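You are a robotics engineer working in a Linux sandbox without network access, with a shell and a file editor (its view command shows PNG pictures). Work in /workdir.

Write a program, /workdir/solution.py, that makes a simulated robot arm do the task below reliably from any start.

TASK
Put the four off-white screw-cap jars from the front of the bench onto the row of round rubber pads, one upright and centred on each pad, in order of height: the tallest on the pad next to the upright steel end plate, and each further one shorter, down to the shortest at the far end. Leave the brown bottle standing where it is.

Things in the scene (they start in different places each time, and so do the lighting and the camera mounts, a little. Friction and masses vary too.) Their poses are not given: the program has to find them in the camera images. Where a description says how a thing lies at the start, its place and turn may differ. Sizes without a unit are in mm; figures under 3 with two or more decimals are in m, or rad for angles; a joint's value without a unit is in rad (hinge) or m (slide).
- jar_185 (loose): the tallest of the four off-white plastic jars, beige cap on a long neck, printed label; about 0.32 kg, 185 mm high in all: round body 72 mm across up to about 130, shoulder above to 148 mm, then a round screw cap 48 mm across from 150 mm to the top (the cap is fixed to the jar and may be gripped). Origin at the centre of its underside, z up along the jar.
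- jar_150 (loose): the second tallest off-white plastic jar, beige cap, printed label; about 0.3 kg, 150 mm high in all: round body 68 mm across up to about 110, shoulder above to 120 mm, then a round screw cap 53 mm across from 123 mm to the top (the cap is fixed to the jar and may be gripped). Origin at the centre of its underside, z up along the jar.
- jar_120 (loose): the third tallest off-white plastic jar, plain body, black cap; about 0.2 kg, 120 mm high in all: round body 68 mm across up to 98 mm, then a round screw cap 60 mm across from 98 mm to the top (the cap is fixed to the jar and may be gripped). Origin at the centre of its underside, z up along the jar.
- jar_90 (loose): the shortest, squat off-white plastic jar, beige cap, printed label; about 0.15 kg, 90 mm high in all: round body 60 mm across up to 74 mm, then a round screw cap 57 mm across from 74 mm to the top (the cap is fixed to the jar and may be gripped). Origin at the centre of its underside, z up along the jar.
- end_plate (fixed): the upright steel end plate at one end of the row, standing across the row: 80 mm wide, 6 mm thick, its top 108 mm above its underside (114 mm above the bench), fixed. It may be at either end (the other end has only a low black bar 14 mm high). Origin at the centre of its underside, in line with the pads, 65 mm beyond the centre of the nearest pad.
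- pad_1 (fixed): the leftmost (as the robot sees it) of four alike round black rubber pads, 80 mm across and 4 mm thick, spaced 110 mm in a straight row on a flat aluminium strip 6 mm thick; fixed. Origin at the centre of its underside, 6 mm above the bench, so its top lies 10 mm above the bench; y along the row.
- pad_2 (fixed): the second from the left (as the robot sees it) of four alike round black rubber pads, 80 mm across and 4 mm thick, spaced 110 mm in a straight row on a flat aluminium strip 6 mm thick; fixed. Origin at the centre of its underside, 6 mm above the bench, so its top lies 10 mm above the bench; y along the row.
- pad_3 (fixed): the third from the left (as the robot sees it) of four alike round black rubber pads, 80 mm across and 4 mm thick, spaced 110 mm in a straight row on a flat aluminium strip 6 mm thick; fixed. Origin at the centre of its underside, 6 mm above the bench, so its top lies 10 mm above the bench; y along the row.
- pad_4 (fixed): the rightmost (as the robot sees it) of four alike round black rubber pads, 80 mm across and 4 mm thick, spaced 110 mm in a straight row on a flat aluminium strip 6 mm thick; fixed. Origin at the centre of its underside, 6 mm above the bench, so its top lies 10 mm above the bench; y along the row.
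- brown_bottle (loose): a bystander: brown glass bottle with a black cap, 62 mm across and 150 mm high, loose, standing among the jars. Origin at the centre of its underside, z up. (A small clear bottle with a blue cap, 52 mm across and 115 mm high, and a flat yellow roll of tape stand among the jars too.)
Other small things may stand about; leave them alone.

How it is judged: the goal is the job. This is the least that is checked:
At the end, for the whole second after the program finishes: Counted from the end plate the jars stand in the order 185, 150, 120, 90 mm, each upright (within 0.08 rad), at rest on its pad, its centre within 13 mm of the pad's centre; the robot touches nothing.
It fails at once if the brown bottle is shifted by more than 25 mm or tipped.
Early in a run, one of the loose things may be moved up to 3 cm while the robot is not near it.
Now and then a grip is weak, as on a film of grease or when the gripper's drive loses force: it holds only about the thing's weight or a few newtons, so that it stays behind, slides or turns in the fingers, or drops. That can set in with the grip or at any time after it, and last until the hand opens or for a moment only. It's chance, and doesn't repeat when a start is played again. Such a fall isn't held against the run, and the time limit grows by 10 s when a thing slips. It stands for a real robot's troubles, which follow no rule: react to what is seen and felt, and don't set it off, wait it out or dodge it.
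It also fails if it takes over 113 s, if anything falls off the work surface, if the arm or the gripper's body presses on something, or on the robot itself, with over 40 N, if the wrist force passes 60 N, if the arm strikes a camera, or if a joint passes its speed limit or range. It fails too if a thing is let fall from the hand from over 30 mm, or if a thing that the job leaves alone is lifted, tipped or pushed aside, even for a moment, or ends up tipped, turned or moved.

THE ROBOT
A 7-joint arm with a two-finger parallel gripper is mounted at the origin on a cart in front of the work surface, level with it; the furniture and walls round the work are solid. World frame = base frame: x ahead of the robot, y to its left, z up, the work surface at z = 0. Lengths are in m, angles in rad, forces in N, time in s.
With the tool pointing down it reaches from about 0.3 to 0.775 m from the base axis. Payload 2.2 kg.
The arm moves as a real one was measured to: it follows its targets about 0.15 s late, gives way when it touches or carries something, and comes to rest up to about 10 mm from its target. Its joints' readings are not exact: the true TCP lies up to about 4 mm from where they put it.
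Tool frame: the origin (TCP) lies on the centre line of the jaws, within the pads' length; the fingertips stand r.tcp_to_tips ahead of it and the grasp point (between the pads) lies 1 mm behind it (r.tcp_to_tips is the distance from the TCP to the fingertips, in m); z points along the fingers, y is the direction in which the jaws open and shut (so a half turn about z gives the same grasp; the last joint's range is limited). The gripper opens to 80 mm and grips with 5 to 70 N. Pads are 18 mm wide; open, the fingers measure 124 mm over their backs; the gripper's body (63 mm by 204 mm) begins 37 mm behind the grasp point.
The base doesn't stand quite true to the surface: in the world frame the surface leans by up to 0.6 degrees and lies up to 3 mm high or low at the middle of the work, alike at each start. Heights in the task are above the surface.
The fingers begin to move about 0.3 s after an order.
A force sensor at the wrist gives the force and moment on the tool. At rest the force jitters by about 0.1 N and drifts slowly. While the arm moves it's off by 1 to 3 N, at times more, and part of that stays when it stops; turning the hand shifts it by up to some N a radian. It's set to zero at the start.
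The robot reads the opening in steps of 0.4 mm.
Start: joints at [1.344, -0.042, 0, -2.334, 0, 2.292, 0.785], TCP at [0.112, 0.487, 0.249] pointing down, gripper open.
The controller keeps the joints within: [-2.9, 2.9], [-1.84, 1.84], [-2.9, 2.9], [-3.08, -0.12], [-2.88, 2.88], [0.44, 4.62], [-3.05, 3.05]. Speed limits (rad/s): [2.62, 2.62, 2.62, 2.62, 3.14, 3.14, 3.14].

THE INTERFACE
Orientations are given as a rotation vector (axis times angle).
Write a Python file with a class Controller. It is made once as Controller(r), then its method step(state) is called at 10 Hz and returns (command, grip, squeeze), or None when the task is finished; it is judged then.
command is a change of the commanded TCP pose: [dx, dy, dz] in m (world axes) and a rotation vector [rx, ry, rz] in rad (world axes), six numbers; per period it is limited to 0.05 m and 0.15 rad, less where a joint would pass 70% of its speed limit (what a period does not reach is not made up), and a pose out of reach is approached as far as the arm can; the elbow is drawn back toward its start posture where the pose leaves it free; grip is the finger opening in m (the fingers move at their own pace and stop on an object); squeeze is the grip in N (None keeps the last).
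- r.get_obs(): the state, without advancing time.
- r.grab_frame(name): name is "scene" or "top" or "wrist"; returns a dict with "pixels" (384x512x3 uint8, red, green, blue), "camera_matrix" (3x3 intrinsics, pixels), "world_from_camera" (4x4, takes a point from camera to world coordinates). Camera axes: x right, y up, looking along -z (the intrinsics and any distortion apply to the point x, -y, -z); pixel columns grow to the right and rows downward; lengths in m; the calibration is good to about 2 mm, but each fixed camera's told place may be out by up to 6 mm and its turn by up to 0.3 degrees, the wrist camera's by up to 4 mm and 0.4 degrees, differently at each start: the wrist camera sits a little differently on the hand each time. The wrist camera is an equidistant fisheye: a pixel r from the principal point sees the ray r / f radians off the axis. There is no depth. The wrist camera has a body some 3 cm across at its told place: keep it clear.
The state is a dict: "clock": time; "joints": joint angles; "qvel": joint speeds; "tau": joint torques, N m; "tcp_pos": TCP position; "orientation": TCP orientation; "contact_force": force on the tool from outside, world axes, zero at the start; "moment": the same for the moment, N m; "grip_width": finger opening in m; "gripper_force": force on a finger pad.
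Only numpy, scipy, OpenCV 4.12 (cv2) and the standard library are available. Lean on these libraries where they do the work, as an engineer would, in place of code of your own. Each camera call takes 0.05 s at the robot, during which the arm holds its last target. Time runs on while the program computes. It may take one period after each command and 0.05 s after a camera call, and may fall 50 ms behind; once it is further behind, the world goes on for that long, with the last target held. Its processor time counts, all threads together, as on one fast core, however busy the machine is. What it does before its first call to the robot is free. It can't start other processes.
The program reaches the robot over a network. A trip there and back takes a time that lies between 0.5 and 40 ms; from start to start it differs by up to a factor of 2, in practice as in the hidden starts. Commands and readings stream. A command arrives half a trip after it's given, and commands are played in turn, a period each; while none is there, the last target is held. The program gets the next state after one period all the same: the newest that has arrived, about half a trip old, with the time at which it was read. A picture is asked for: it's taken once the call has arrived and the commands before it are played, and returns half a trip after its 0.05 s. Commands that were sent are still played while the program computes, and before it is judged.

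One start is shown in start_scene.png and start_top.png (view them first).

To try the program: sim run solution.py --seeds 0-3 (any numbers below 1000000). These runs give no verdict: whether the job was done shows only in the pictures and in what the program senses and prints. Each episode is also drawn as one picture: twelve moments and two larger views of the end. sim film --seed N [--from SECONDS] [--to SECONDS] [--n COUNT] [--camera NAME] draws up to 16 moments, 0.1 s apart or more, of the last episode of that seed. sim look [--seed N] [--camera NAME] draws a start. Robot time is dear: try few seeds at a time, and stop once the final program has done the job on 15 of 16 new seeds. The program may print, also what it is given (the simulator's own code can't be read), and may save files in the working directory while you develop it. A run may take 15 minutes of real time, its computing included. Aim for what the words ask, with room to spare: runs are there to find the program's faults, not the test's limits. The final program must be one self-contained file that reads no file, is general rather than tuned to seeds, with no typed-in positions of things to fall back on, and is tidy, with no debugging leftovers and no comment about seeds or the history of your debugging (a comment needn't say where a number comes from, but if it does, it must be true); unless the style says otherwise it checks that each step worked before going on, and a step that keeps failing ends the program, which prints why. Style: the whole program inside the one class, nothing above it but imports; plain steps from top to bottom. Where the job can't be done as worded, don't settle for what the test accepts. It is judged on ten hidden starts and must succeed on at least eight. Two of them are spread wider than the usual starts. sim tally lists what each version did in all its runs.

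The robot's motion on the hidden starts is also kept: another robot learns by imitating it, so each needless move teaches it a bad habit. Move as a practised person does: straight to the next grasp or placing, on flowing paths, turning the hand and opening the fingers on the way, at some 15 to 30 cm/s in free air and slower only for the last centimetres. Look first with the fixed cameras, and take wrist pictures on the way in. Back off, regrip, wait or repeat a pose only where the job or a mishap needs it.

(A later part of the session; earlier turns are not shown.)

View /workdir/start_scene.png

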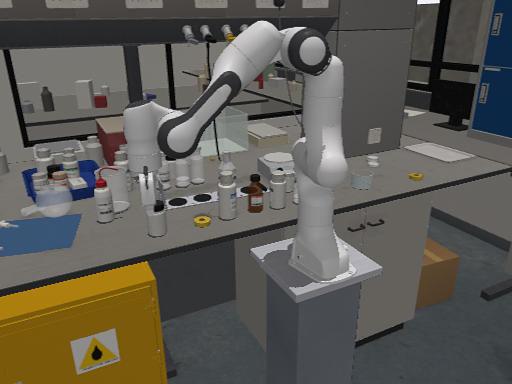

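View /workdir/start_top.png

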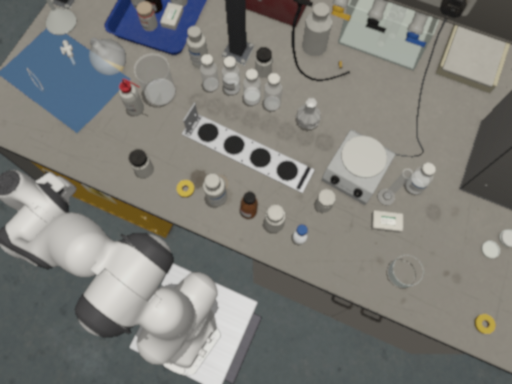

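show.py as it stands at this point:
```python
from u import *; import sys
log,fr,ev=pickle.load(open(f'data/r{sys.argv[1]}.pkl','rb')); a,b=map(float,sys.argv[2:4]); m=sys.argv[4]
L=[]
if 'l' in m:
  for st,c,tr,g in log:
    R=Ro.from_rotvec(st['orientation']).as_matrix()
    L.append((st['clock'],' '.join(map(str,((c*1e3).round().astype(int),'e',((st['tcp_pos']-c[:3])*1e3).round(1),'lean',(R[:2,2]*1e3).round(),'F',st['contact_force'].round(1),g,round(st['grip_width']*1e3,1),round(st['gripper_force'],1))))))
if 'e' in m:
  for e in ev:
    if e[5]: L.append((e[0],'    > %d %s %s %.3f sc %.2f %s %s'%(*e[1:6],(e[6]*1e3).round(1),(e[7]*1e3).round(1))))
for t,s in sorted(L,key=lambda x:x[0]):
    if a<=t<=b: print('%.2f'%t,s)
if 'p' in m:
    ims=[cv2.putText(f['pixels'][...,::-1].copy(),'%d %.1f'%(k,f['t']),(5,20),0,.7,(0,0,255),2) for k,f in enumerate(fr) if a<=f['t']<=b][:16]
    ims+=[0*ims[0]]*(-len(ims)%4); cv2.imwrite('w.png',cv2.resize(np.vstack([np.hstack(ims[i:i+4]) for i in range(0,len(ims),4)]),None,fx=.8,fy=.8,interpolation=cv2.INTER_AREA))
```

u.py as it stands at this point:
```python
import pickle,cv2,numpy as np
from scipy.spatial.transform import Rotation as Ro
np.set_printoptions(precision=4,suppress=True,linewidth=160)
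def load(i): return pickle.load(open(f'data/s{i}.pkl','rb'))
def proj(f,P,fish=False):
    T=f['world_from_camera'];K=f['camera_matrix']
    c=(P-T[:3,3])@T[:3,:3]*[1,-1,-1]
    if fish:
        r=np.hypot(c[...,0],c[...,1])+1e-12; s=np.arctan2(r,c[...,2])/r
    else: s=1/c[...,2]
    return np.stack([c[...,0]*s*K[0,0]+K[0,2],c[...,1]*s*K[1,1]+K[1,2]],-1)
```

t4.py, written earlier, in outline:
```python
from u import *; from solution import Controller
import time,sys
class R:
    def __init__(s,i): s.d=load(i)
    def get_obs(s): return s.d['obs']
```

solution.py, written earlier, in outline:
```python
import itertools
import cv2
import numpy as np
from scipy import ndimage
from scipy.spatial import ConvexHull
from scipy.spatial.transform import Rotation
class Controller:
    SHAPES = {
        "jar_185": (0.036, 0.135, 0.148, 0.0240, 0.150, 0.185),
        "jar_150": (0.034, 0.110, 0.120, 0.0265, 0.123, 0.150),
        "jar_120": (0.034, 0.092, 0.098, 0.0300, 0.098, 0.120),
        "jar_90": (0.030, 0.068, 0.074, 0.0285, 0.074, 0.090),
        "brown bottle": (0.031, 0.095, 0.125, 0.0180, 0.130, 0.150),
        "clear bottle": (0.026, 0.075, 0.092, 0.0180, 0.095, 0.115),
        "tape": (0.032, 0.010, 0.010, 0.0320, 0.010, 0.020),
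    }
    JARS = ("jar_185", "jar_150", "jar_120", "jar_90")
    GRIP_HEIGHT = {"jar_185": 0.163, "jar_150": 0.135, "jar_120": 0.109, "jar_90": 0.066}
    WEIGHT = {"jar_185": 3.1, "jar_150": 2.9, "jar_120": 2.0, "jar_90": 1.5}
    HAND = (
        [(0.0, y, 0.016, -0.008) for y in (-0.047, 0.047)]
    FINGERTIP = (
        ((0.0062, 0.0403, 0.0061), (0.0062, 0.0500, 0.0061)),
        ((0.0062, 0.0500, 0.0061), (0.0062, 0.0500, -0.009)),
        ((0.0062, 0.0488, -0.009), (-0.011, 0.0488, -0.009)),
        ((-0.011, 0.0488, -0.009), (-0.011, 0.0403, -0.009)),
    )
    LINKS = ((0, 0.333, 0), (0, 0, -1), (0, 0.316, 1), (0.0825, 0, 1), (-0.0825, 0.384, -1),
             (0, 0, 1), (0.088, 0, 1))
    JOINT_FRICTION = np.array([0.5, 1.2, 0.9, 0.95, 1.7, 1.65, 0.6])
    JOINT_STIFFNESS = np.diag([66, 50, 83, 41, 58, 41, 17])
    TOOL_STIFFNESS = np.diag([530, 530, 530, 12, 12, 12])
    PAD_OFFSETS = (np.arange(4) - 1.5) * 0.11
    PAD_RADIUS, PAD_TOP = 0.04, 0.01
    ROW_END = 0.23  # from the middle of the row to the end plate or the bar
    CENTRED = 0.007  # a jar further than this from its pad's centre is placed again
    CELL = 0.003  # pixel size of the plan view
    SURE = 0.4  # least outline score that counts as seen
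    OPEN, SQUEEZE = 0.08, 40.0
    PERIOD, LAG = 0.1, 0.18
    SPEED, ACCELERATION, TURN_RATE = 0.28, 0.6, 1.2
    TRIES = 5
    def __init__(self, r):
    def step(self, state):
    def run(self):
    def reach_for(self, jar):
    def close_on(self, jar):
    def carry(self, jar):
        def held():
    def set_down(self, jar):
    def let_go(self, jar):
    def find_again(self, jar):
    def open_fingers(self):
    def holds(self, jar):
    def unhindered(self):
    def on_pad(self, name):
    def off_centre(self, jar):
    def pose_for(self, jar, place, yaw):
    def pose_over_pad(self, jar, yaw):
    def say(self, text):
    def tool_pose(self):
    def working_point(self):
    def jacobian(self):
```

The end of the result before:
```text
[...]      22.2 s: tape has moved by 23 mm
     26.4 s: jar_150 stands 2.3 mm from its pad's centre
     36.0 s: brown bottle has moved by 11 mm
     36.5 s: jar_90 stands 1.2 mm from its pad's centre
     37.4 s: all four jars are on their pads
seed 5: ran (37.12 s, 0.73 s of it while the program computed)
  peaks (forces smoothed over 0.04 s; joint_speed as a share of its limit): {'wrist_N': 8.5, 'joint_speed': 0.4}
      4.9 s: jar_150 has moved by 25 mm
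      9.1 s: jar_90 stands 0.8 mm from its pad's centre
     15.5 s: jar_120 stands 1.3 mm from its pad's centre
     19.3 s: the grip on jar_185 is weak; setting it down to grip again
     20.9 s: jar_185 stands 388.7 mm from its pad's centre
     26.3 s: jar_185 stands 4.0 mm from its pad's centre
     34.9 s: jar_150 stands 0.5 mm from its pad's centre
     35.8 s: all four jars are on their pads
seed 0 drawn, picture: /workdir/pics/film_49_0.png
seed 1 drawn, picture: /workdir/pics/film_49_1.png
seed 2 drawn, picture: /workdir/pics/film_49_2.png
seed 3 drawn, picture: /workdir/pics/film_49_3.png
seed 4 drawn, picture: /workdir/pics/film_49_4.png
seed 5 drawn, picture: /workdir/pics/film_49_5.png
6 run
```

```bash
cd /workdir; python3 show.py 1 6.9 10.5 le | grep -v ' T '; echo; python3 show.py 4 4.4 7.6 le| grep -v ' T '; echo;python3 show.py 5 18.5 21 le| grep -v ' T '; echo; python3 show.py 2 11 16 lep | grep -v ' T '
python3 - <<'E'
from u import *
for s in range(6):
    log,fr,ev=pickle.load(open(f'data/r{s}.pkl','rb'))
    for a,e in zip(ev,ev[1:]):
        if e[4]==.036 and e[5]>.46 and np.hypot(*e[7][:2])>.012: print(s,'%.1f'%e[0],e[1],e[2],e[3],'%.2f -> %.2f'%(a[5],e[5]),(e[7]*1e3).round())
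E
```

View /workdir/w.png

```text
6.97 [ 503 -376   71 2644] e [ 1.3 -0.7 -3.8] lean [-7. -6.] F [-0.2  2.6  2.9] 0.0 57.1 40.0
7.07 [ 503 -376   77 2644] e [  1.9  -1.2 -10.5] lean [-6. -7.] F [0.4 2.3 2.3] 0.0 57.1 40.0
7.17 [ 503 -376   86 2644] e [  2.1  -1.3 -18.5] lean [-6. -6.] F [ 0.3  2.3 -1.1] 0.0 57.5 10.5
7.27 [ 504 -375   95 2644] e [  2.8  -2.1 -25.7] lean [-3. -7.] F [ 0.6  1.2 -1.5] 0.0 57.1 10.0
7.37 [ 504 -376   94 2644] e [  3.8  -2.8 -17.1] lean [ 0. -6.] F [-0.6  1.6 -0.6] 0.0 56.3 10.0
7.37     > 6 w jar_90 0.006 sc 0.48 [ 502.3 -375.     3.7] [-1.2  0.6  2.1]
7.37     > 6 w jar_90 0.006 sc 0.76 [ 502.1 -374.8  -11.3] [-1.3  0.9 -5. ]
7.37     > 6 w jar_90 0.006 sc 0.76 [ 502.  -374.7  -11. ] [-1.4  1.   3.4]
7.55 [ 503 -376   90 2644] e [ 4.8 -2.7  4.9] lean [ 3. -1.] F [0.4 0.9 1.2] 0.0 54.4 10.0
7.65 [ 503 -376   86 2644] e [ 4.4 -2.  13.9] lean [ 6. -0.] F [0.9 0.9 2.5] 0.0 46.9 0.3
7.75 [ 503 -376   85 2644] e [ 3.1 -0.1 15.5] lean [4. 2.] F [-0.1  2.3 14.9] 0.0 26.8 7.8
7.85 [ 503 -376   85 2644] e [ 3.9  0.2 15.5] lean [ 6. -1.] F [ 0.5  2.9 16.6] 0.08 7.2 8.2
7.95 [ 503 -376   85 2644] e [ 4.5 -0.3 15.3] lean [ 8. -4.] F [ 1.1  2.6 19.8] 0.08 0.8 9.8
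8.05 [ 503 -376   85 2644] e [ 4.4 -0.8 15.3] lean [ 9. -6.] F [ 0.9  2.9 20.5] 0.08 0.4 10.3
8.15 [ 503 -376   85 2644] e [ 4.4 -0.8 15.3] lean [10. -6.] F [ 1.3  2.2 20.2] 0.08 0.4 10.0
8.25 [ 503 -376   85 2644] e [ 3.7 -1.5 15.4] lean [ 9. -8.] F [-0.9  0.2 19.6] 0.08 3.8 9.9
8.35 [ 503 -376   85 2644] e [ 1.5 -4.4 15.5] lean [  8. -12.] F [-1.5 -1.4 19.5] 0.08 12.9 9.7
8.45 [ 503 -376   85 2644] e [-0.2 -6.6 15.6] lean [  8. -14.] F [-0.8 -1.5 19. ] 0.08 22.7 9.6
8.55 [ 503 -376   85 2644] e [-0.2 -6.3 16. ] lean [  9. -13.] F [-1.4 -1.  20.2] 0.08 32.9 10.0
8.65 [ 503 -376   85 2644] e [ 0.4 -5.1 16.8] lean [ 10. -12.] F [-1.  -0.3 19.8] 0.08 42.7 9.7
8.75 [ 503 -376   85 2644] e [ 1.3 -3.1 17.2] lean [12. -9.] F [ 0.3  0.7 19.7] 0.08 52.9 9.5
8.85 [ 503 -376   85 2644] e [ 2.3 -0.7 17.2] lean [13. -6.] F [ 0.9  1.7 19.1] 0.08 62.7 9.2
8.95 [ 503 -376   87 2644] e [ 3.1  1.7 13.8] lean [14. -2.] F [ 1.2  3.4 17.7] 0.08 73.0 8.7
9.05 [ 503 -376   95 2644] e [3.7 3.8 5.1] lean [14.  2.] F [ 2.5  4.2 17.2] 0.08 79.0 8.6
9.15 [ 503 -376  108 2644] e [ 4.2  4.9 -8.5] lean [14.  4.] F [ 2.6  4.7 18.2] 0.08 79.8 8.8
9.25 [ 503 -376  127 2644] e [  3.8   4.3 -26.7] lean [14.  3.] F [ 2.8  4.2 15.2] 0.08 80.1 7.3
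9.35 [ 503 -376  151 2644] e [  1.1   2.6 -49.1] lean [6. 2.] F [0.8 1.9 5.6] 0.08 80.1 2.7
9.45 [ 503 -376  177 2644] e [ -2.8   0.3 -72.2] lean [-7.  2.] F [-0.4  2.4 -1.6] 0.08 80.1 0.0
9.55 [ 503 -376  201 2644] e [ -3.   -1.6 -83. ] lean [-11.  -1.] F [ 0.6  2.7 -1.6] 0.08 80.1 0.0
9.65 [ 504 -376  219 2644] e [  0.7  -2.3 -74.5] lean [-6. -4.] F [ 1.1  0.3 -1.4] 0.08 80.1 0.0
9.75 [ 504 -376  233 2644] e [  2.8  -0.6 -54. ] lean [ 1. -4.] F [1.1 1.7 1.8] 0.08 80.1 0.0
9.85 [ 505 -377  240 2644] e [  1.8   2.7 -32. ] lean [ 5. -2.] F [0.9 1.5 2.6] 0.08 80.1 0.0
9.95 [ 505 -377  243 2644] e [ -0.1   5.  -14.5] lean [5. 0.] F [0.2 2.2 0.7] 0.08 80.1 0.0
10.05 [ 505 -378  241 2623] e [ 0.   6.3 -1.5] lean [1. 1.] F [1.5 2.5 1.9] 0.08 80.1 0.0
10.05     > 7 w jar_90 0.100 sc 0.74 [ 501.3 -382.4    1.1] [-4.2 -5.5 -2.9]
10.36 [ 503 -381  234 2575] e [ 0.9  7.2 10.1] lean [-8.  2.] F [0.6 1.9 0. ] 0.08 80.1 0.0
10.46 [ 501 -382  221 2548] e [ 1.9  8.5 23.2] lean [-8.  2.] F [0.9 2.2 0.5] 0.08 80.1 0.0

4.47 [ 545  189  165 1344] e [-0.6 -0.7 -0.3] lean [ 0. -0.] F [-0.1  0.2 -0.8] 0.0 80.1 0.0
4.64 [ 545  189  165 1344] e [-0.7  1.6 -1.5] lean [2. 2.] F [ 0.  -0.1 -0.3] 0.0 69.2 0.0
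4.74 [ 545  189  165 1344] e [-0.9  2.2 -1.6] lean [2. 3.] F [-0.2  0.3  0.4] 0.0 59.3 0.2
4.84 [ 545  189  165 1344] e [-1.   2.2 -1.8] lean [2. 2.] F [-0.6  0.2  1. ] 0.0 49.5 0.3
4.94 [ 545  189  168 1344] e [-0.7  1.9 -5. ] lean [3. 1.] F [ 0.2  0.3 -0.8] 0.0 43.1 35.8
5.04 [ 545  189  174 1344] e [ -0.4   2.  -11.9] lean [4. 1.] F [-0.7  0.1  2.6] 0.0 43.1 36.0
5.14 [ 545  189  183 1344] e [  0.1   2.2 -19.8] lean [5. 2.] F [ 0.   0.7 -3.8] 0.0 43.1 35.9
5.24 [ 545  189  193 1344] e [  1.2   2.6 -26.6] lean [8. 2.] F [ 0.9  0.2 -5.1] 0.0 43.1 36.1
5.34 [ 545  189  191 1344] e [  2.5   2.3 -16.5] lean [7. 3.] F [-0.8 -0.3 -3.9] 0.0 43.1 36.1
5.34     > 6 w jar_185 0.006 sc 0.34 [541.9 190.8  -0.6] [-3.1  1.4 -2.2]
5.34     > 6 w jar_185 0.006 sc 0.34 [541.7 190.7  -1.1] [-3.3  1.2  5.3]
5.34     > 6 w jar_185 0.006 sc 0.43 [547.8 199.5  -9.9] [ 2.8 10.   4.4]
5.53 [ 545  189  186 1344] e [3.4 1.5 7.1] lean [4. 5.] F [ 0.4  0.2 -3.1] 0.0 43.1 36.1
5.62 [ 545  189  182 1344] e [ 3.1  0.9 14.4] lean [4. 5.] F [ 0.5  0.1 -1.7] 0.0 43.1 36.1
5.72 [ 545  189  180 1344] e [ 0.  -0.  12.7] lean [-3.  1.] F [ 0.4 -0.4 -1.6] 0.0 43.1 36.0
5.83 [ 545  189  178 1344] e [-3.6 -0.9  7.8] lean [-10.  -3.] F [-0.4 -0.6 -3.1] 0.0 43.1 36.1
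5.92 [ 545  189  176 1344] e [-5.1 -1.5  3.5] lean [-11.  -5.] F [-0.5 -0.7 -4.1] 0.0 43.1 36.1
6.03 [ 545  189  174 1344] e [-4.9 -1.6  2.2] lean [-9. -7.] F [ 0.  -0.1 -3.4] 0.0 43.1 36.1
6.12 [ 545  189  172 1344] e [-4.7 -1.6  2.9] lean [-8. -7.] F [ 0.1 -0.1 -3.6] 0.0 43.1 36.0
6.22 [ 545  189  170 1344] e [-4.8 -1.7  3.8] lean [-7. -6.] F [ 0.5  0.5 -2.7] 0.0 43.1 36.0
6.33 [ 545  189  168 1344] e [-5.1 -1.8  4.3] lean [-7. -6.] F [-0.3  0.1 -3.3] 0.0 43.1 36.1
6.42 [ 545  189  166 1344] e [-5.2 -1.9  4.2] lean [-7. -6.] F [-0.1  0.  -3.8] 0.0 43.1 36.1
6.53 [ 545  189  164 1344] e [-5.3 -1.9  4.1] lean [-7. -6.] F [ 0.3 -0.  -3.3] 0.0 43.1 36.1
6.62 [ 545  189  162 1344] e [-5.2 -1.8  3.9] lean [-7. -6.] F [ 0.1  0.3 -3. ] 0.0 43.1 36.1
6.72 [ 545  189  160 1344] e [-5.2 -1.8  3.9] lean [-7. -6.] F [-0.1  0.5 -3.1] 0.0 43.1 36.1
6.83 [ 540  188  163 1344] e [0. 0. 0.] lean [-6. -5.] F [-0.4 -0.3  0. ] 0.08 43.1 36.1
6.92 [ 540  188  163 1344] e [ 0.3  0.  -0.2] lean [-4. -4.] F [ 0.1 -0.2  0.6] 0.08 43.1 36.0
7.10 [ 540  188  163 1344] e [ 0.1  0.5 -0.2] lean [-4. -4.] F [ 0.1 -0.9  1.6] 0.08 43.1 36.1
7.20 [ 540  188  163 1344] e [-0.   0.8 -0.3] lean [-5. -4.] F [ 0.2 -0.3  0.3] 0.08 45.4 0.1
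7.30 [ 540  188  163 1344] e [-0.9  1.3 -0.9] lean [-6. -4.] F [ 0.7 -0.1  0.2] 0.08 54.1 0.0
7.40 [ 540  188  163 1344] e [-1.3  1.8 -1.1] lean [-7. -5.] F [0.2 0.1 0.2] 0.08 63.9 0.0
7.50 [ 540  190  163 1344] e [-0.7 -0.5 -1. ] lean [-7. -5.] F [0.  0.2 0. ] 0.08 73.7 0.0
7.50     > 8 w row 0.000 sc 1.00 [ 5.8 -0.6  1.6] [-0.1  0.3  0.8]
7.50     > 8 w jar_185 0.020 sc 0.67 [537.5 197.5  -0.7] [-4.7  2.9  8.9]

18.56 [ 506  297  165 1544] e [-0.1 -0.5 -0.6] lean [-3.  5.] F [ 0.5 -0.1 -0.3] 0.0 69.2 0.0
18.66 [ 506  297  165 1544] e [ 0.1 -0.  -0.2] lean [-2.  5.] F [-0.2 -0.4 -0. ] 0.0 59.3 0.0
18.76 [ 506  297  165 1544] e [ 0.2  0.1 -0.1] lean [-2.  5.] F [ 0.9 -0.8 -0.2] 0.0 49.5 1.1
18.86 [ 506  297  168 1544] e [ 0.3  0.2 -3.1] lean [-2.  5.] F [ 0.1 -0.3 -0.1] 0.0 47.6 40.0
18.96 [ 506  297  175 1544] e [  0.3   0.2 -10.1] lean [-2.  5.] F [ 0.1  0.1 -0.3] 0.0 47.6 40.0
19.06 [ 506  297  184 1544] e [  0.5   0.6 -18.3] lean [-1.  5.] F [-0.7 -0.1 -3.5] 0.0 47.6 40.0
19.16 [ 507  296  194 1544] e [  2.4   2.7 -25.6] lean [2. 7.] F [-0.2 -0.2 -4. ] 0.0 47.2 40.0
19.26 [ 507  296  191 1544] e [  4.4   3.5 -16.5] lean [1. 6.] F [ 1.  -0.8 -4.4] 0.0 47.2 40.0
19.26     > 20 w jar_185 0.006 sc 0.71 [506.6 296.   -6.1] [ 0.3 -0.9 -8.4]
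19.26     > 20 w jar_185 0.006 sc 0.68 [506.6 296.2  -5.7] [ 0.3 -0.8  0. ]
19.26     > 20 w jar_185 0.006 sc 0.66 [506.8 296.3  -5.4] [ 0.5 -0.7  8.3]
19.43 [ 506  297  185 1544] e [6.2 2.9 6. ] lean [-1.  3.] F [ 0.6 -0.5 -2. ] 0.0 47.2 40.0
19.53 [ 506  297  180 1544] e [ 6.1  2.1 15.6] lean [0. 4.] F [ 0.5 -0.3 -2. ] 0.0 47.2 40.0
19.63 [ 506  297  178 1544] e [ 3.   0.2 14.6] lean [-7. -0.] F [-0.   1.5 -4. ] 0.0 47.2 40.0
19.73 [ 506  297  176 1544] e [-1.2 -2.2  9.1] lean [-14.  -4.] F [-0.3  0.2 -3.4] 0.0 47.2 40.0
19.83 [ 506  297  174 1544] e [-3.6 -3.4  4.1] lean [-15.  -5.] F [-0.3 -0.2 -4. ] 0.0 47.2 40.0
19.93 [ 506  297  172 1544] e [-4.3 -3.5  2.3] lean [-13.  -3.] F [ 0.4 -0.6 -4.1] 0.0 47.2 40.0
20.03 [ 506  297  170 1544] e [-4.1 -3.1  3.4] lean [-11.  -2.] F [-0.  -0.5 -2.7] 0.0 47.2 40.0
20.13 [ 506  297  168 1544] e [-4.  -2.9  5.2] lean [-9. -1.] F [-0.4 -0.1 -1.2] 0.0 47.2 40.0
20.23 [ 502  294  173 1544] e [0. 0. 0.] lean [-8. -0.] F [-0.3  0.1  0. ] 0.08 47.2 40.0
20.33 [ 502  294  173 1544] e [-0.   0.4 -0.2] lean [-6.  1.] F [-0.6  0.2  1.5] 0.08 47.2 40.0
20.52 [ 502  294  173 1544] e [-0.1  0.5 -0.2] lean [-6.  1.] F [-0.3  0.6  1.1] 0.08 47.2 40.0
20.62 [ 502  294  173 1544] e [-0.1  0.5 -0.2] lean [-6.  1.] F [-0.3 -0.2 -0.3] 0.08 49.5 0.0
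20.72 [ 502  294  173 1544] e [-0.1  0.4 -0.2] lean [-6.  1.] F [-0.1 -0.4  0.1] 0.08 58.2 0.0
20.82 [ 502  294  173 1544] e [-0.1  0.4 -0.2] lean [-6.  1.] F [-0.  -0.5  0.1] 0.08 68.0 0.0
20.92 [ 502  295  171 1544] e [0.2 0.  1.8] lean [-6.  1.] F [-0.1 -0.1  0. ] 0.08 77.5 0.0
20.92     > 22 w row 0.000 sc 1.00 [ 5.6 -2.5 -1. ] [ 0.7 -0.6 -1.2]
20.92     > 22 w jar_185 0.020 sc 0.65 [500.7 296.9  -2. ] [-0.6  4.5 -3.5]

11.00 [ 356  254  138 2644] e [-2.1 -1.5  3.5] lean [-6. 13.] F [-0.1  0.6 -0.7] 0.0 80.1 0.0
11.10 [ 356  254  136 2644] e [-0.1 -0.6  4.4] lean [-6. 11.] F [-0.7  0.8 -0.2] 0.0 80.1 0.0
11.20 [ 356  254  136 2644] e [1.2 0.  4.4] lean [-4. 10.] F [0.2 1.1 0.9] 0.0 80.1 0.0
11.30 [ 356  254  136 2644] e [ 0.9 -0.1  2.8] lean [-4.  6.] F [-0.6  0.8  0.4] 0.0 80.1 0.0
11.48 [ 356  254  136 2644] e [ 0.5 -0.1 -0.1] lean [-5.  3.] F [-0.2  0.8 -0.1] 0.0 68.4 0.0
11.58 [ 356  254  136 2644] e [ 0.5 -0.1 -0.1] lean [-4.  3.] F [ 0.2  0.4 -0.4] 0.0 58.6 0.0
11.68 [ 356  254  139 2644] e [ 0.7 -0.1 -3. ] lean [-4.  3.] F [-0.3  0.4 -0.7] 0.0 52.2 40.0
11.78 [ 356  254  146 2644] e [ 0.6 -0.1 -9.9] lean [-4.  3.] F [-0.   0.6 -0.2] 0.0 52.2 40.0
11.88 [ 356  254  154 2644] e [  1.2   0.4 -17.7] lean [-3.  4.] F [-0.4 -0.1 -2.8] 0.0 52.2 40.0
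11.98 [ 356  253  164 2643] e [  3.4   2.4 -24.9] lean [0. 5.] F [-0.4  1.  -2.4] 0.0 52.2 40.0
12.08 [ 353  252  175 2641] e [  8.3   4.5 -29.8] lean [0. 5.] F [ 0.2  1.6 -2.9] 0.0 52.2 40.0
12.08     > 13 w jar_150 0.006 sc 0.61 [359.1 254.4   0.1] [ 3.2  0.4 -0.8]
12.08     > 13 w jar_150 0.006 sc 0.59 [356.3 255.2   1.7] [0.4 1.2 8.8]
12.08     > 13 w jar_150 0.006 sc 0.43 [358.6 255.2  -7.1] [2.7 1.2 8. ]
12.26 [ 354  245  180 2635] e [  8.8  10.  -19.5] lean [0. 3.] F [ 0.8 -0.2 -1.8] 0.0 52.2 40.0
12.36 [ 355  231  182 2623] e [  6.1  22.4 -14.1] lean [-2.  3.] F [ 0.   1.4 -2.5] 0.0 52.2 40.0
12.46 [ 358  213  182 2606] e [ 1.6 37.5 -7.6] lean [-7.  2.] F [ 0.4  0.8 -2.1] 0.0 52.2 40.0
12.56 [ 361  192  182 2584] e [-3.1 50.3 -2.5] lean [-10.   2.] F [-0.1  1.1 -2. ] 0.0 52.2 40.0
12.66 [ 366  167  182 2555] e [-8.6 60.8 -0.2] lean [-11.   5.] F [ 0.2  1.  -1.2] 0.0 52.2 40.0
12.76 [ 375  141  182 2519] e [-16.   66.4  -0.8] lean [-17.   7.] F [ 0.8  0.7 -1. ] 0.0 52.2 40.0
12.86 [ 387  117  182 2477] e [-24.6  66.7  -1.8] lean [-20.  11.] F [-0.5  3.8 -1.9] 0.0 52.2 40.0
12.96 [ 401  100  182 2434] e [-32.   58.5  -2.1] lean [-17.  18.] F [ 0.4 -0.5 -2.4] 0.0 52.2 40.0
13.06 [ 417   89  182 2392] e [-38.3  43.4  -1.4] lean [-11.  23.] F [ 0.6  0.1 -1.4] 0.0 52.2 40.0
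13.16 [ 435   83  182 2350] e [-45.7  25.9   0.6] lean [-4. 26.] F [ 1.1 -1.  -2.6] 0.0 52.2 40.0
13.26 [ 456   83  182 2305] e [-52.9  10.9   4.3] lean [ 8. 28.] F [ 0.   2.7 -1.7] 0.0 52.2 40.0
13.36 [ 481   89  182 2256] e [-61.7  -4.2   6.7] lean [16. 26.] F [ 0.   0.1 -3.1] 0.0 52.2 40.0
13.46 [ 506  100  182 2210] e [-69.1 -19.4   7.3] lean [15. 22.] F [-0.1 -0.9 -1.2] 0.0 52.2 40.0
13.56 [ 529  114  182 2170] e [-71.3 -31.6   7.1] lean [12. 20.] F [-0.5  0.3 -1.9] 0.0 52.2 40.0
13.66 [ 548  127  182 2138] e [-66.2 -38.    6.4] lean [12. 19.] F [ 0.2 -1.4 -1.5] 0.0 52.2 40.0
13.76 [ 563  138  182 2113] e [-56.8 -37.4   4.8] lean [10. 21.] F [-0.2 -1.3 -3.1] 0.0 52.2 40.0
13.86 [ 576  149  182 2092] e [-46.8 -32.5   2.6] lean [ 8. 23.] F [ 0.8 -0.4 -4.4] 0.0 52.2 40.0
13.96 [ 586  157  182 2076] e [-38.1 -27.4   0.4] lean [ 5. 25.] F [ 0.6  1.7 -1.6] 0.0 52.2 40.0
14.06 [ 595  165  181 2062] e [-31.2 -23.6   0.1] lean [ 2. 26.] F [ 0.6  0.4 -1.8] 0.0 52.2 40.0
14.16 [ 605  167  175 2052] e [-29.1 -17.6   6.9] lean [ 1. 25.] F [ 1.7  0.4 -0.9] 0.0 52.2 40.0
14.16     > 14 w jar_150 0.006 sc 0.60 [355.2 254.7   3.1] [-3.9  0.3  3. ]
14.16     > 14 w jar_150 0.006 sc 0.57 [360.5 253.4  -2.3] [ 1.5 -1.   5.6]
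14.16     > 14 w jar_150 0.006 sc 0.45 [363.3 253.7 -11.7] [ 4.2 -0.7  4.2]
14.16     > 14 w row 0.000 sc 1.00 [-3.7 -3.9  1.9] [ 1.4 -0.9 -0.9]
14.33 [ 609  170  168 2047] e [-17.   -8.2  14.4] lean [-2. 25.] F [ 1.4  2.1 -2.4] 0.0 52.2 40.0
14.43 [ 610  171  161 2045] e [-13.   -6.8  18.9] lean [-4. 23.] F [-0.2 -0.9 -2.3] 0.0 52.2 40.0
14.53 [ 611  171  156 2044] e [-7.6 -5.5 19.4] lean [-5. 21.] F [-0.5 -0.1 -3.2] 0.0 52.2 40.0
14.63 [ 611  172  151 2044] e [-4.2 -4.5 15.8] lean [-9. 18.] F [-0.5  0.9 -1.7] 0.0 52.2 40.0
14.73 [ 611  172  149 2044] e [-1.6 -3.5  9.3] lean [-10.  16.] F [-0.1  0.6 -2. ] 0.0 52.2 40.0
14.83 [ 611  172  147 2044] e [-0.1 -2.6  4.5] lean [-9. 15.] F [-0.2  0.6 -2.8] 0.0 52.2 40.0
14.93 [ 611  172  145 2044] e [ 0.7 -1.7  2.8] lean [-8. 15.] F [-0.2  0.5 -3.2] 0.0 52.2 40.0
15.03 [ 611  172  143 2044] e [ 1.2 -0.8  4.4] lean [-5. 16.] F [-0.1  0.2 -2.1] 0.0 52.2 40.0
15.13 [ 612  171  147 2044] e [0. 0. 0.] lean [-5. 16.] F [-0.9  0.2  0.7] 0.08 52.2 40.0
15.23 [ 612  171  147 2044] e [-0.1  0.2 -0.1] lean [-5. 16.] F [-1.3  0.1  2. ] 0.08 52.2 40.0
15.41 [ 612  171  147 2044] e [-0.1  0.2 -0.1] lean [-7. 21.] F [-1.1 -0.3  2.2] 0.08 52.2 40.0
15.51 [ 612  171  147 2044] e [ 0.1 -0.2 -0. ] lean [-7. 23.] F [-0.1  0.6  0.2] 0.08 54.1 0.0
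15.61 [ 612  171  147 2044] e [-0.1  0.4 -0.1] lean [-8. 25.] F [-0.2  0.1  0.6] 0.08 62.7 0.0
15.71 [ 613  173  147 2044] e [-0.9 -0.3 -0.2] lean [-8. 26.] F [0.2 0.4 0.2] 0.08 72.6 0.0
15.71     > 16 w row 0.000 sc 1.00 [-4.4 -4.   2.7] [-0.6 -0.1  0.9]
15.71     > 16 w jar_150 0.020 sc 0.65 [614.2 178.8  12.3] [ 3.7  4.7 -2.6]
15.89 [ 614  177  147 2044] e [-2.1 -4.  -0.5] lean [-8. 26.] F [-0.   0.4  0.1] 0.08 79.8 0.0
15.99 [ 614  179  147 2044] e [-2.5 -5.4 -0.5] lean [-8. 26.] F [-0.2 -0.2 -0. ] 0.08 80.1 0.0
0 4.1 5 T jar_150 0.55 -> 0.63 [12. 14.  0.]
0 11.2 12 T clear bottle 0.32 -> 0.48 [-30.  24.   0.]
0 19.9 19 T clear bottle 0.12 -> 0.63 [ 35. -20.   0.]
0 19.9 19 T jar_120 -0.06 -> 0.48 [-44.   3.   0.]
0 23.1 22 T jar_120 0.46 -> 0.73 [44. -3.  0.]
1 5.2 3 w brown bottle 0.53 -> 0.53 [  7. -16.  13.]
1 6.6 5 T jar_185 0.44 -> 0.62 [ -8. -18.   0.]
1 6.6 5 T jar_150 0.11 -> 0.50 [-21.  33.   0.]
1 16.8 13 T jar_150 0.14 -> 0.62 [ 16. -24.   0.]
1 20.4 17 T clear bottle 0.27 -> 0.47 [-25.  32.   0.]
1 26.9 24 T clear bottle 0.47 -> 0.72 [ 0. 16.  0.]
1 33.3 31 T tape 0.60 -> 0.60 [ 9. 10.  0.]
2 4.2 5 T jar_120 0.13 -> 0.67 [ 9. 25.  0.]
2 10.3 11 w brown bottle 0.46 -> 0.50 [12. -5. -3.]
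3 7.1 8 T jar_185 0.41 -> 0.55 [-19.   1.   0.]
3 10.3 12 T tape 0.12 -> 0.66 [-44. -44.   0.]
3 17.6 19 T brown bottle 0.16 -> 0.49 [-25.  27.   0.]
3 17.6 19 T tape 0.11 -> 0.85 [44. 44.  0.]
3 22.1 22 T brown bottle 0.10 -> 0.69 [ 24. -26.   0.]
4 6.9 7 T tape 0.29 -> 0.47 [  2. -26.   0.]
4 8.1 9 T tape 0.46 -> 0.47 [  4. -25.   0.]
4 11.7 12 T tape 0.43 -> 0.53 [ 22. -15.   0.]
4 13.8 14 w tape 0.57 -> 0.72 [-22.  13.  10.]
4 22.2 23 T tape 0.52 -> 0.79 [ 8. 22.  0.]
5 4.9 5 T jar_150 0.31 -> 0.66 [ 19. -16.   0.]
5 8.6 8 T jar_185 0.39 -> 0.47 [-18. -10.   0.]
5 25.7 26 T tape 0.36 -> 0.46 [-27.   3.   0.]
```

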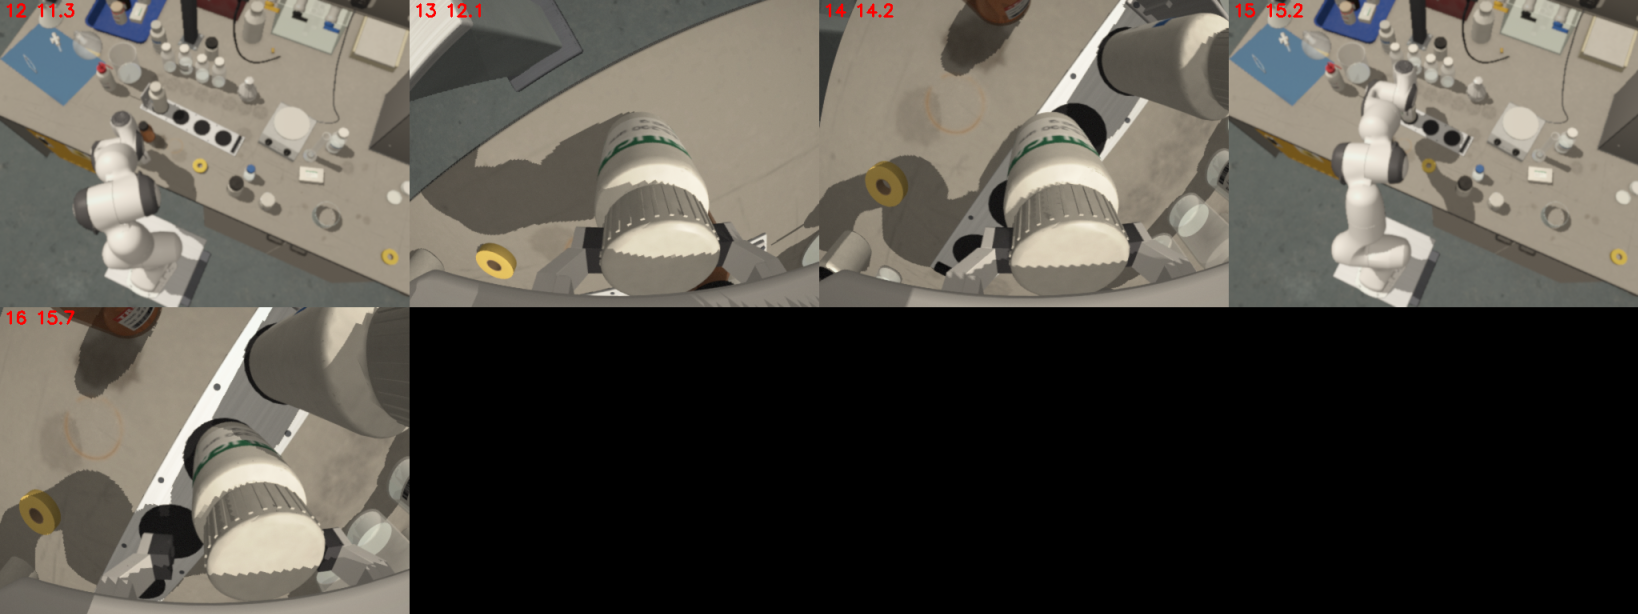

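```bash
cd /workdir; cat > ov.py <<'E'
from u import *; from solution import Controller; from t4 import R; import sys
c=Controller(R(0));ims=[]
for a in sys.argv[1:]:
    s,k=map(int,a.split(':'));log,fr,ev=pickle.load(open(f'data/r{s}.pkl','rb'));f=fr[k]
    e=[e for e in ev if e[1]==k and e[4] in(.042,.02,.1)][-1];print(a,e[3:])
    uv=c.project(f,c.outline(e[3],e[6],f)[0]);o=np.clip(((uv.min(0)+uv.max(0))/2-128).astype(int),0,[256,128])
    im=cv2.resize(f['pixels'][o[1]:o[1]+256,o[0]:o[0]+256,::-1],None,fx=2,fy=2,interpolation=cv2.INTER_CUBIC)
    for q in (uv-o+.5)*2: cv2.circle(im,tuple(q.astype(int)),1,(0,0,255),-1)
    ims.append(im)
cv2.imwrite('w.png',np.vstack([np.hstack(ims[i:i+3]) for i in range(0,len(ims),3)]))
E
python3 ov.py 4:3 4:4 4:8 5:18 2:11 2:16; python3 show.py 4 3 4.5 le | grep -v ' T '
```

View /workdir/w.png

```text
4:3 ('jar_185', 0.042, np.float32(0.7392841), array([0.5432, 0.1923, 0.0039]), array([-0.0012,  0.0038,  0.0039]))
4:4 ('jar_185', 0.042, np.float32(0.70054615), array([0.545 , 0.1894, 0.0017]), array([ 0.0018, -0.0029, -0.0022]))
4:8 ('jar_185', 0.02, np.float32(0.66568816), array([ 0.5375,  0.1975, -0.0007]), array([-0.0047,  0.0029,  0.0089]))
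5:18 ('jar_185', 0.042, np.float32(0.7026011), array([0.5063, 0.297 , 0.0023]), array([0.0028, 0.0003, 0.0058]))
2:11 ('jar_150', 0.042, np.float32(0.6496514), array([0.3559, 0.2539, 0.0009]), array([0.003 , 0.0018, 0.0008]))
2:16 ('jar_150', 0.02, np.float32(0.64923084), array([0.6142, 0.1788, 0.0123]), array([ 0.0037,  0.0047, -0.0026]))
3.01 [ 506  218  233 1344] e [-60.   33.3  -0.7] lean [11.  5.] F [ 0.3  1.7 -0.9] 0.08 80.1 0.0
3.01     > 3 w row 0.000 sc 1.00 [ 5.7 -0.3 -0. ] [ 5.7 -0.3  0. ]
3.01     > 3 w tape 0.008 sc 0.91 [441.  232.3  -7.8] [-1.8 -4.5 -7.8]
3.01     > 3 w jar_150 0.008 sc 0.67 [458.6 397.7  -9.7] [-3.1  5.7 -9.7]
3.01     > 3 w jar_185 0.042 sc 0.74 [543.2 192.3   3.9] [-1.2  3.8  3.9]
3.19 [ 522  207  233 1344] e [-39.7  17.5  -1.8] lean [16.  6.] F [ 3.5 -2.   0.4] 0.08 80.1 0.0
3.29 [ 534  199  230 1344] e [-40.8  20.3   0.6] lean [10.  2.] F [-0.2  0.8 -0.4] 0.08 80.1 0.0
3.39 [ 540  195  225 1344] e [-32.2  18.3   9.7] lean [ 8. -1.] F [1.3 1.4 0.8] 0.08 80.1 0.0
3.49 [ 543  193  215 1344] e [-18.8   9.6  21.3] lean [ 5. -3.] F [0.4 0.7 0.5] 0.08 80.1 0.0
3.59 [ 543  192  203 1344] e [-7.2  1.2 28.6] lean [ 4. -3.] F [ 2.1 -0.   1.3] 0.08 80.1 0.0
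3.69 [ 545  189  192 1344] e [-4.9  1.6 30.5] lean [-6. -4.] F [ 0.3 -0.9  0.3] 0.08 80.1 0.0
3.69     > 4 w row 0.000 sc 1.00 [ 5.9 -0.8  0.8] [ 0.2 -0.5  0.8]
3.69     > 4 w tape 0.008 sc 0.81 [438.3 234.1  -5.5] [-2.6  1.8  2.3]
3.69     > 4 w jar_185 0.042 sc 0.70 [545.  189.4   1.7] [ 1.8 -2.9 -2.2]
3.87 [ 545  189  184 1344] e [-4.2  5.  16.8] lean [-14.  -7.] F [-0.4  0.3 -1.4] 0.08 80.1 0.0
3.97 [ 545  189  177 1344] e [-3.   5.1 16.2] lean [-12.  -8.] F [-0.2 -0.1 -0.5] 0.08 80.1 0.0
4.07 [ 545  189  172 1344] e [-1.7  2.6 15. ] lean [-9. -6.] F [-0.5  0.4 -1.1] 0.08 80.1 0.0
4.17 [ 545  189  167 1344] e [-1.  -0.  12.6] lean [-7. -4.] F [-0.4 -1.9  0.3] 0.0 80.1 0.0
4.27 [ 545  189  165 1344] e [-0.7 -1.4  8.4] lean [-4. -3.] F [-0.  -0.1 -1.5] 0.0 80.1 0.0
4.37 [ 545  189  165 1344] e [-0.6 -1.5  3.2] lean [-1. -2.] F [-0.   0.2 -0.8] 0.0 80.1 0.0
4.47 [ 545  189  165 1344] e [-0.6 -0.7 -0.3] lean [ 0. -0.] F [-0.1  0.2 -0.8] 0.0 80.1 0.0
```

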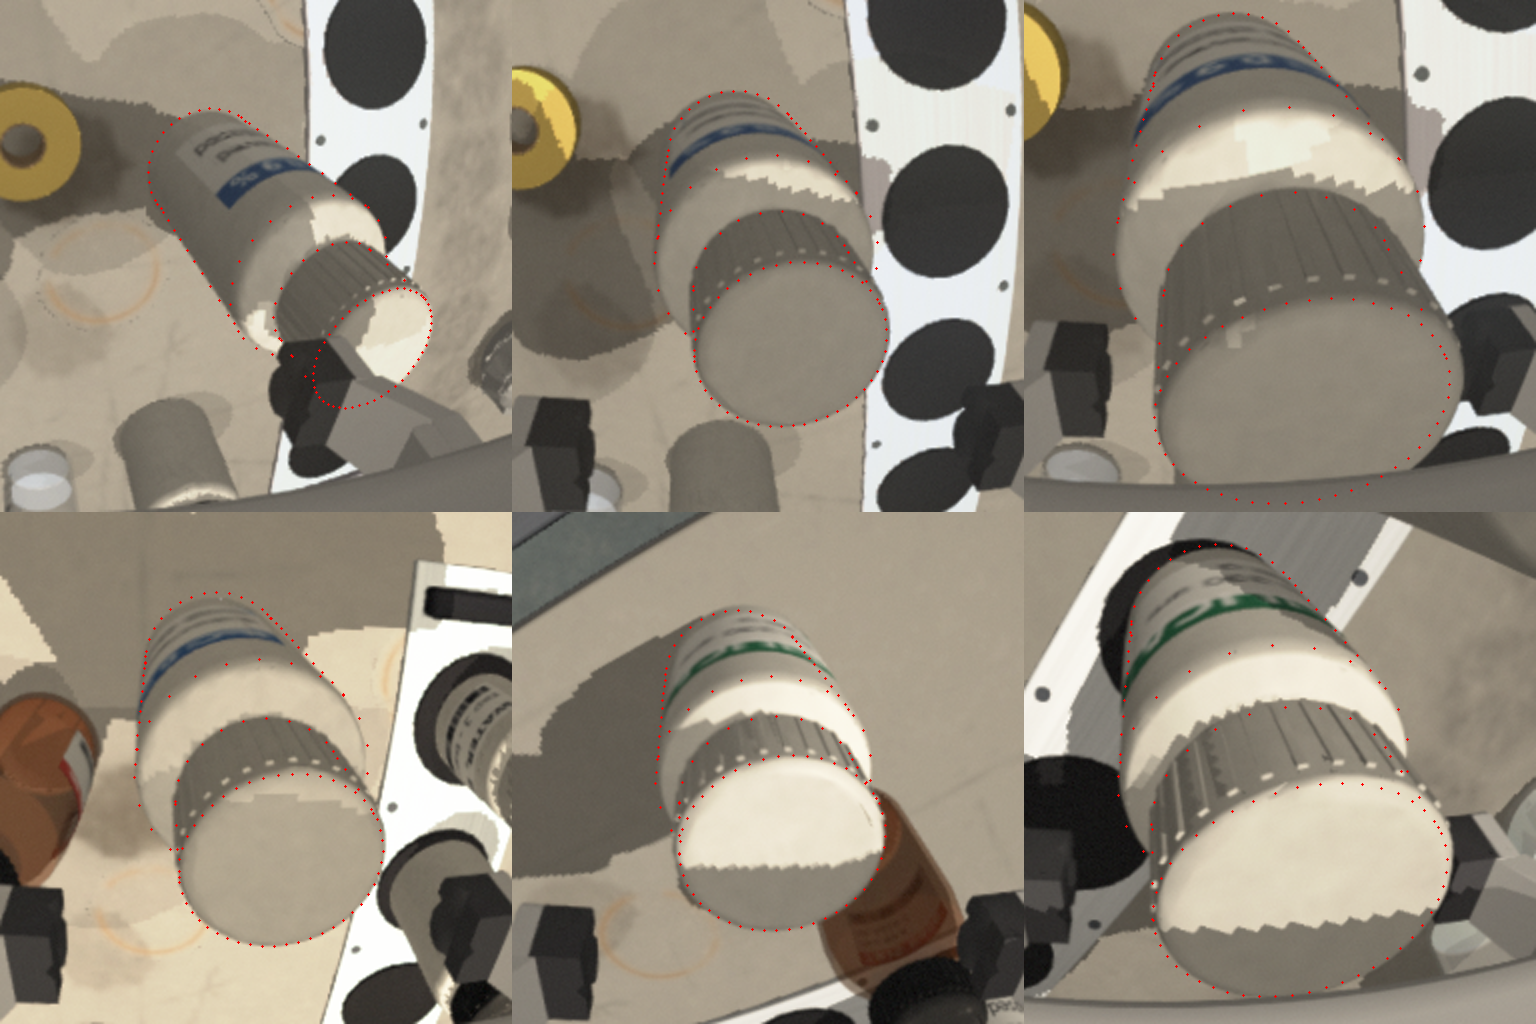

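```bash
cd /workdir; sim film --seed 4 --from 3.6 --to 5.1 --n 16 --camera wrist
cat > cal.py <<'E'
from u import *; from solution import Controller; from t4 import R
from multiprocessing import Pool
cv2.setNumThreads(1)
c=Controller(R(0));c.calibrate_wrist_camera()
def outline(n,p,place,f):
    ht,rt,hs,rs,cf,rf,bt,rb,b0,r0=p
    eye=f['eye']-place; parts=[]
    rims=((ht,rt,48),(cf,rf,24),(bt,rb,24),(b0,r0,36))
    parts=[c.circle([0,0,z],r,k) for z,r,k in rims];far=np.hypot(*eye[:2])
    for lo,hi,ra,rb_,k in((b0,bt,r0,rb,12),(cf,hs,rf,rs,4)):
        for s in(-1,1) if far>1.2*ra else():
            a=np.arctan2(eye[1],eye[0])+s*np.arccos(ra/far);u=np.array([np.cos(a),np.sin(a)])
            parts.append((np.linspace([*(u*ra),lo],[*(u*rb_),hi],k),[[0,0,1]]*k))
    P,T=(np.vstack(e) for e in zip(*parts));c.SHAPES[n]=(min(rb,r0),bt,0,min(rf,rt),cf,ht+.001);s=~c.hides(n,P,eye,-.0005)
    return P[s]+place,T[s]
def work(n):
    D=[]
    for s in range(6):
        log,fr,ev=pickle.load(open(f'data/r{s}.pkl','rb'))
        for e in ev:
            if e[3]==n and e[2]=='w' and (e[4] in(.042,.02) or n[:3]!='jar') and e[5]>.45:
                f=fr[e[1]];c.r.d['wrist']=f;g=c.picture('wrist');f=dict(f,edges=g['edges']);D.append([f,e[6]])
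    b,bt,_,cap,cf,h=c.SHAPES[n];p=np.array([h-.001,cap,h-.002,cap,cf,cap,bt,b,.002,b]);p0=p.copy()
    def sc(p,upd=False):
        o=[];z=[]
        for d in D:
            f,pl=d;P,T=outline(n,p,pl,f);c.state=f['state'];c.places={};s=c.in_sight(f,P);a,sh=c.match(f,P[s],T[s],.002);o.append(a);z.append((pl+sh)[2]-(.01 if pl[0]>.56 else 0))
            if upd:d[1]=pl+sh
        if upd: print(n,len(D),(p*1e3).round(1),'%.3f'%np.mean(o),'z %.1f+-%.1f'%(np.mean(z)*1e3,np.std(z)*1e3),flush=True)
        return np.mean(o)
    best=sc(p,True)
    for st in(.001,.001,.0005,.0003):
        for i in (1,3,4,5,6,7,8,9):
            for sg in(-1,1):
                for _ in range(2):
                    q=p.copy();q[i]+=sg*st*(2 if i%2==0 else .7);v=sc(q)
                    if v>best+.0005: best,p=v,q
                    else: break
        sc(p,True);best=sc(p)
Pool(4).map(work,list(c.SHAPES),1)
E
export OMP_NUM_THREADS=1 OPENBLAS_NUM_THREADS=1; python3 cal.py | sort -s -k1,1
```

View /workdir/pics/part_1_4.png

```text
picture: /workdir/pics/part_1_4.png
brown bottle 28 [149.  18. 148.  18. 130.  18.  95.  31.   2.  31.] 0.565 z 7.3+-9.8
brown bottle 28 [149.   18.  148.   18.7 128.   18.   91.   29.6   4.   29.6] 0.593 z 7.8+-9.2
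brown bottle 28 [149.   18.  148.   18.7 126.   18.   93.   29.6   8.   29.6] 0.602 z 7.4+-8.3
brown bottle 28 [149.   18.7 148.   18.7 126.   18.7  94.   29.6   8.   29.2] 0.613 z 5.6+-9.2
brown bottle 28 [149.   18.7 148.   18.7 126.6  18.7  94.   29.6   8.   29.2] 0.615 z 5.6+-9.0
clear bottle 16 [114.  18. 113.  18.  95.  18.  75.  26.   2.  26.] 0.647 z -6.8+-6.5
clear bottle 16 [114.   18.  113.   18.7  93.   18.7  77.   26.    2.   26. ] 0.664 z -7.6+-5.6
clear bottle 16 [114.   18.7 113.   19.4  95.   19.4  77.   26.    2.   26. ] 0.669 z -8.6+-6.3
clear bottle 16 [114.   18.3 113.   19.4  95.   19.7  77.   26.    2.   26. ] 0.672 z -8.4+-6.0
clear bottle 16 [114.   18.3 113.   19.4  95.   19.7  77.   26.    2.   26.2] 0.673 z -8.9+-6.1
jar_120 18 [119.  30. 118.  30.  98.  30.  92.  34.   2.  34.] 0.746 z 2.4+-1.1
jar_120 18 [119.   29.3 118.   30.7  98.   30.   88.   33.3   2.   34. ] 0.774 z 3.8+-1.3
jar_120 18 [119.   29.3 118.   30.7  98.   30.   88.   33.3   2.   34. ] 0.775 z 3.8+-1.3
jar_120 18 [119.   29.3 118.   30.7  99.   30.4  89.   33.7   2.   34. ] 0.780 z 3.4+-1.5
jar_120 18 [119.   29.5 118.   30.7  99.   30.4  89.   33.7   2.   34. ] 0.781 z 3.3+-1.1
jar_150 19 [149.   26.5 148.   26.5 123.   26.5 110.   34.    2.   34. ] 0.663 z 0.3+-2.0
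jar_150 19 [149.   25.8 148.   26.5 121.   26.5 108.   33.3   4.   34. ] 0.681 z 2.7+-1.7
jar_150 19 [149.   25.8 148.   26.5 121.   26.5 110.   33.3   6.   34. ] 0.684 z 2.7+-1.6
jar_150 19 [149.   26.2 148.   26.5 121.   26.5 110.   33.3   6.   33.6] 0.686 z 2.4+-1.7
jar_150 19 [149.   26.2 148.   26.5 121.6  26.5 110.   33.3   6.   33.6] 0.687 z 2.4+-1.7
jar_185 20 [184.  24. 183.  24. 150.  24. 135.  36.   2.  36.] 0.668 z 0.7+-2.8
jar_185 20 [184.   24.  183.   24.7 148.   24.7 135.   36.    4.   36. ] 0.679 z 0.1+-2.9
jar_185 20 [184.   24.7 183.   26.1 148.   24.7 135.   36.    2.   36. ] 0.689 z -0.6+-1.9
jar_185 20 [184.   24.7 183.   26.1 148.   24.7 135.   36.    2.   36. ] 0.688 z -0.5+-1.8
jar_185 20 [184.   24.7 183.   26.1 148.   24.7 135.   36.    2.   36. ] 0.687 z -0.5+-1.9
jar_90 20 [89.  28.5 88.  28.5 74.  28.5 68.  30.   2.  30. ] 0.734 z 2.1+-1.5
jar_90 20 [89.  28.5 88.  27.1 72.  28.5 64.  30.   4.  30. ] 0.764 z 2.0+-1.5
jar_90 20 [89.  28.5 88.  26.4 72.  28.5 64.  30.   4.  30. ] 0.772 z 2.0+-1.5
jar_90 20 [89.  28.5 88.  26.4 73.  28.5 65.  30.   4.  30. ] 0.775 z 2.0+-1.5
jar_90 20 [89.  28.5 88.  26.4 73.  28.7 65.  30.   4.  30. ] 0.778 z 2.1+-1.4
tape 26 [19. 32. 18. 32. 10. 32. 10. 32.  2. 32.] 0.773 z -3.8+-4.5
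tape 26 [19.  31.3 18.  32.   6.  31.3  8.  32.   4.  32. ] 0.803 z -0.2+-5.4
tape 26 [19.  31.3 18.  32.   6.  31.3  4.  32.   4.  32. ] 0.810 z 0.3+-6.5
tape 26 [19.  31.3 18.  32.   4.  32.   3.  32.   3.  31.6] 0.824 z -0.3+-7.5
tape 26 [19.  31.3 18.  32.   4.  32.   3.6 32.   3.  31.6] 0.828 z -0.1+-6.2
```

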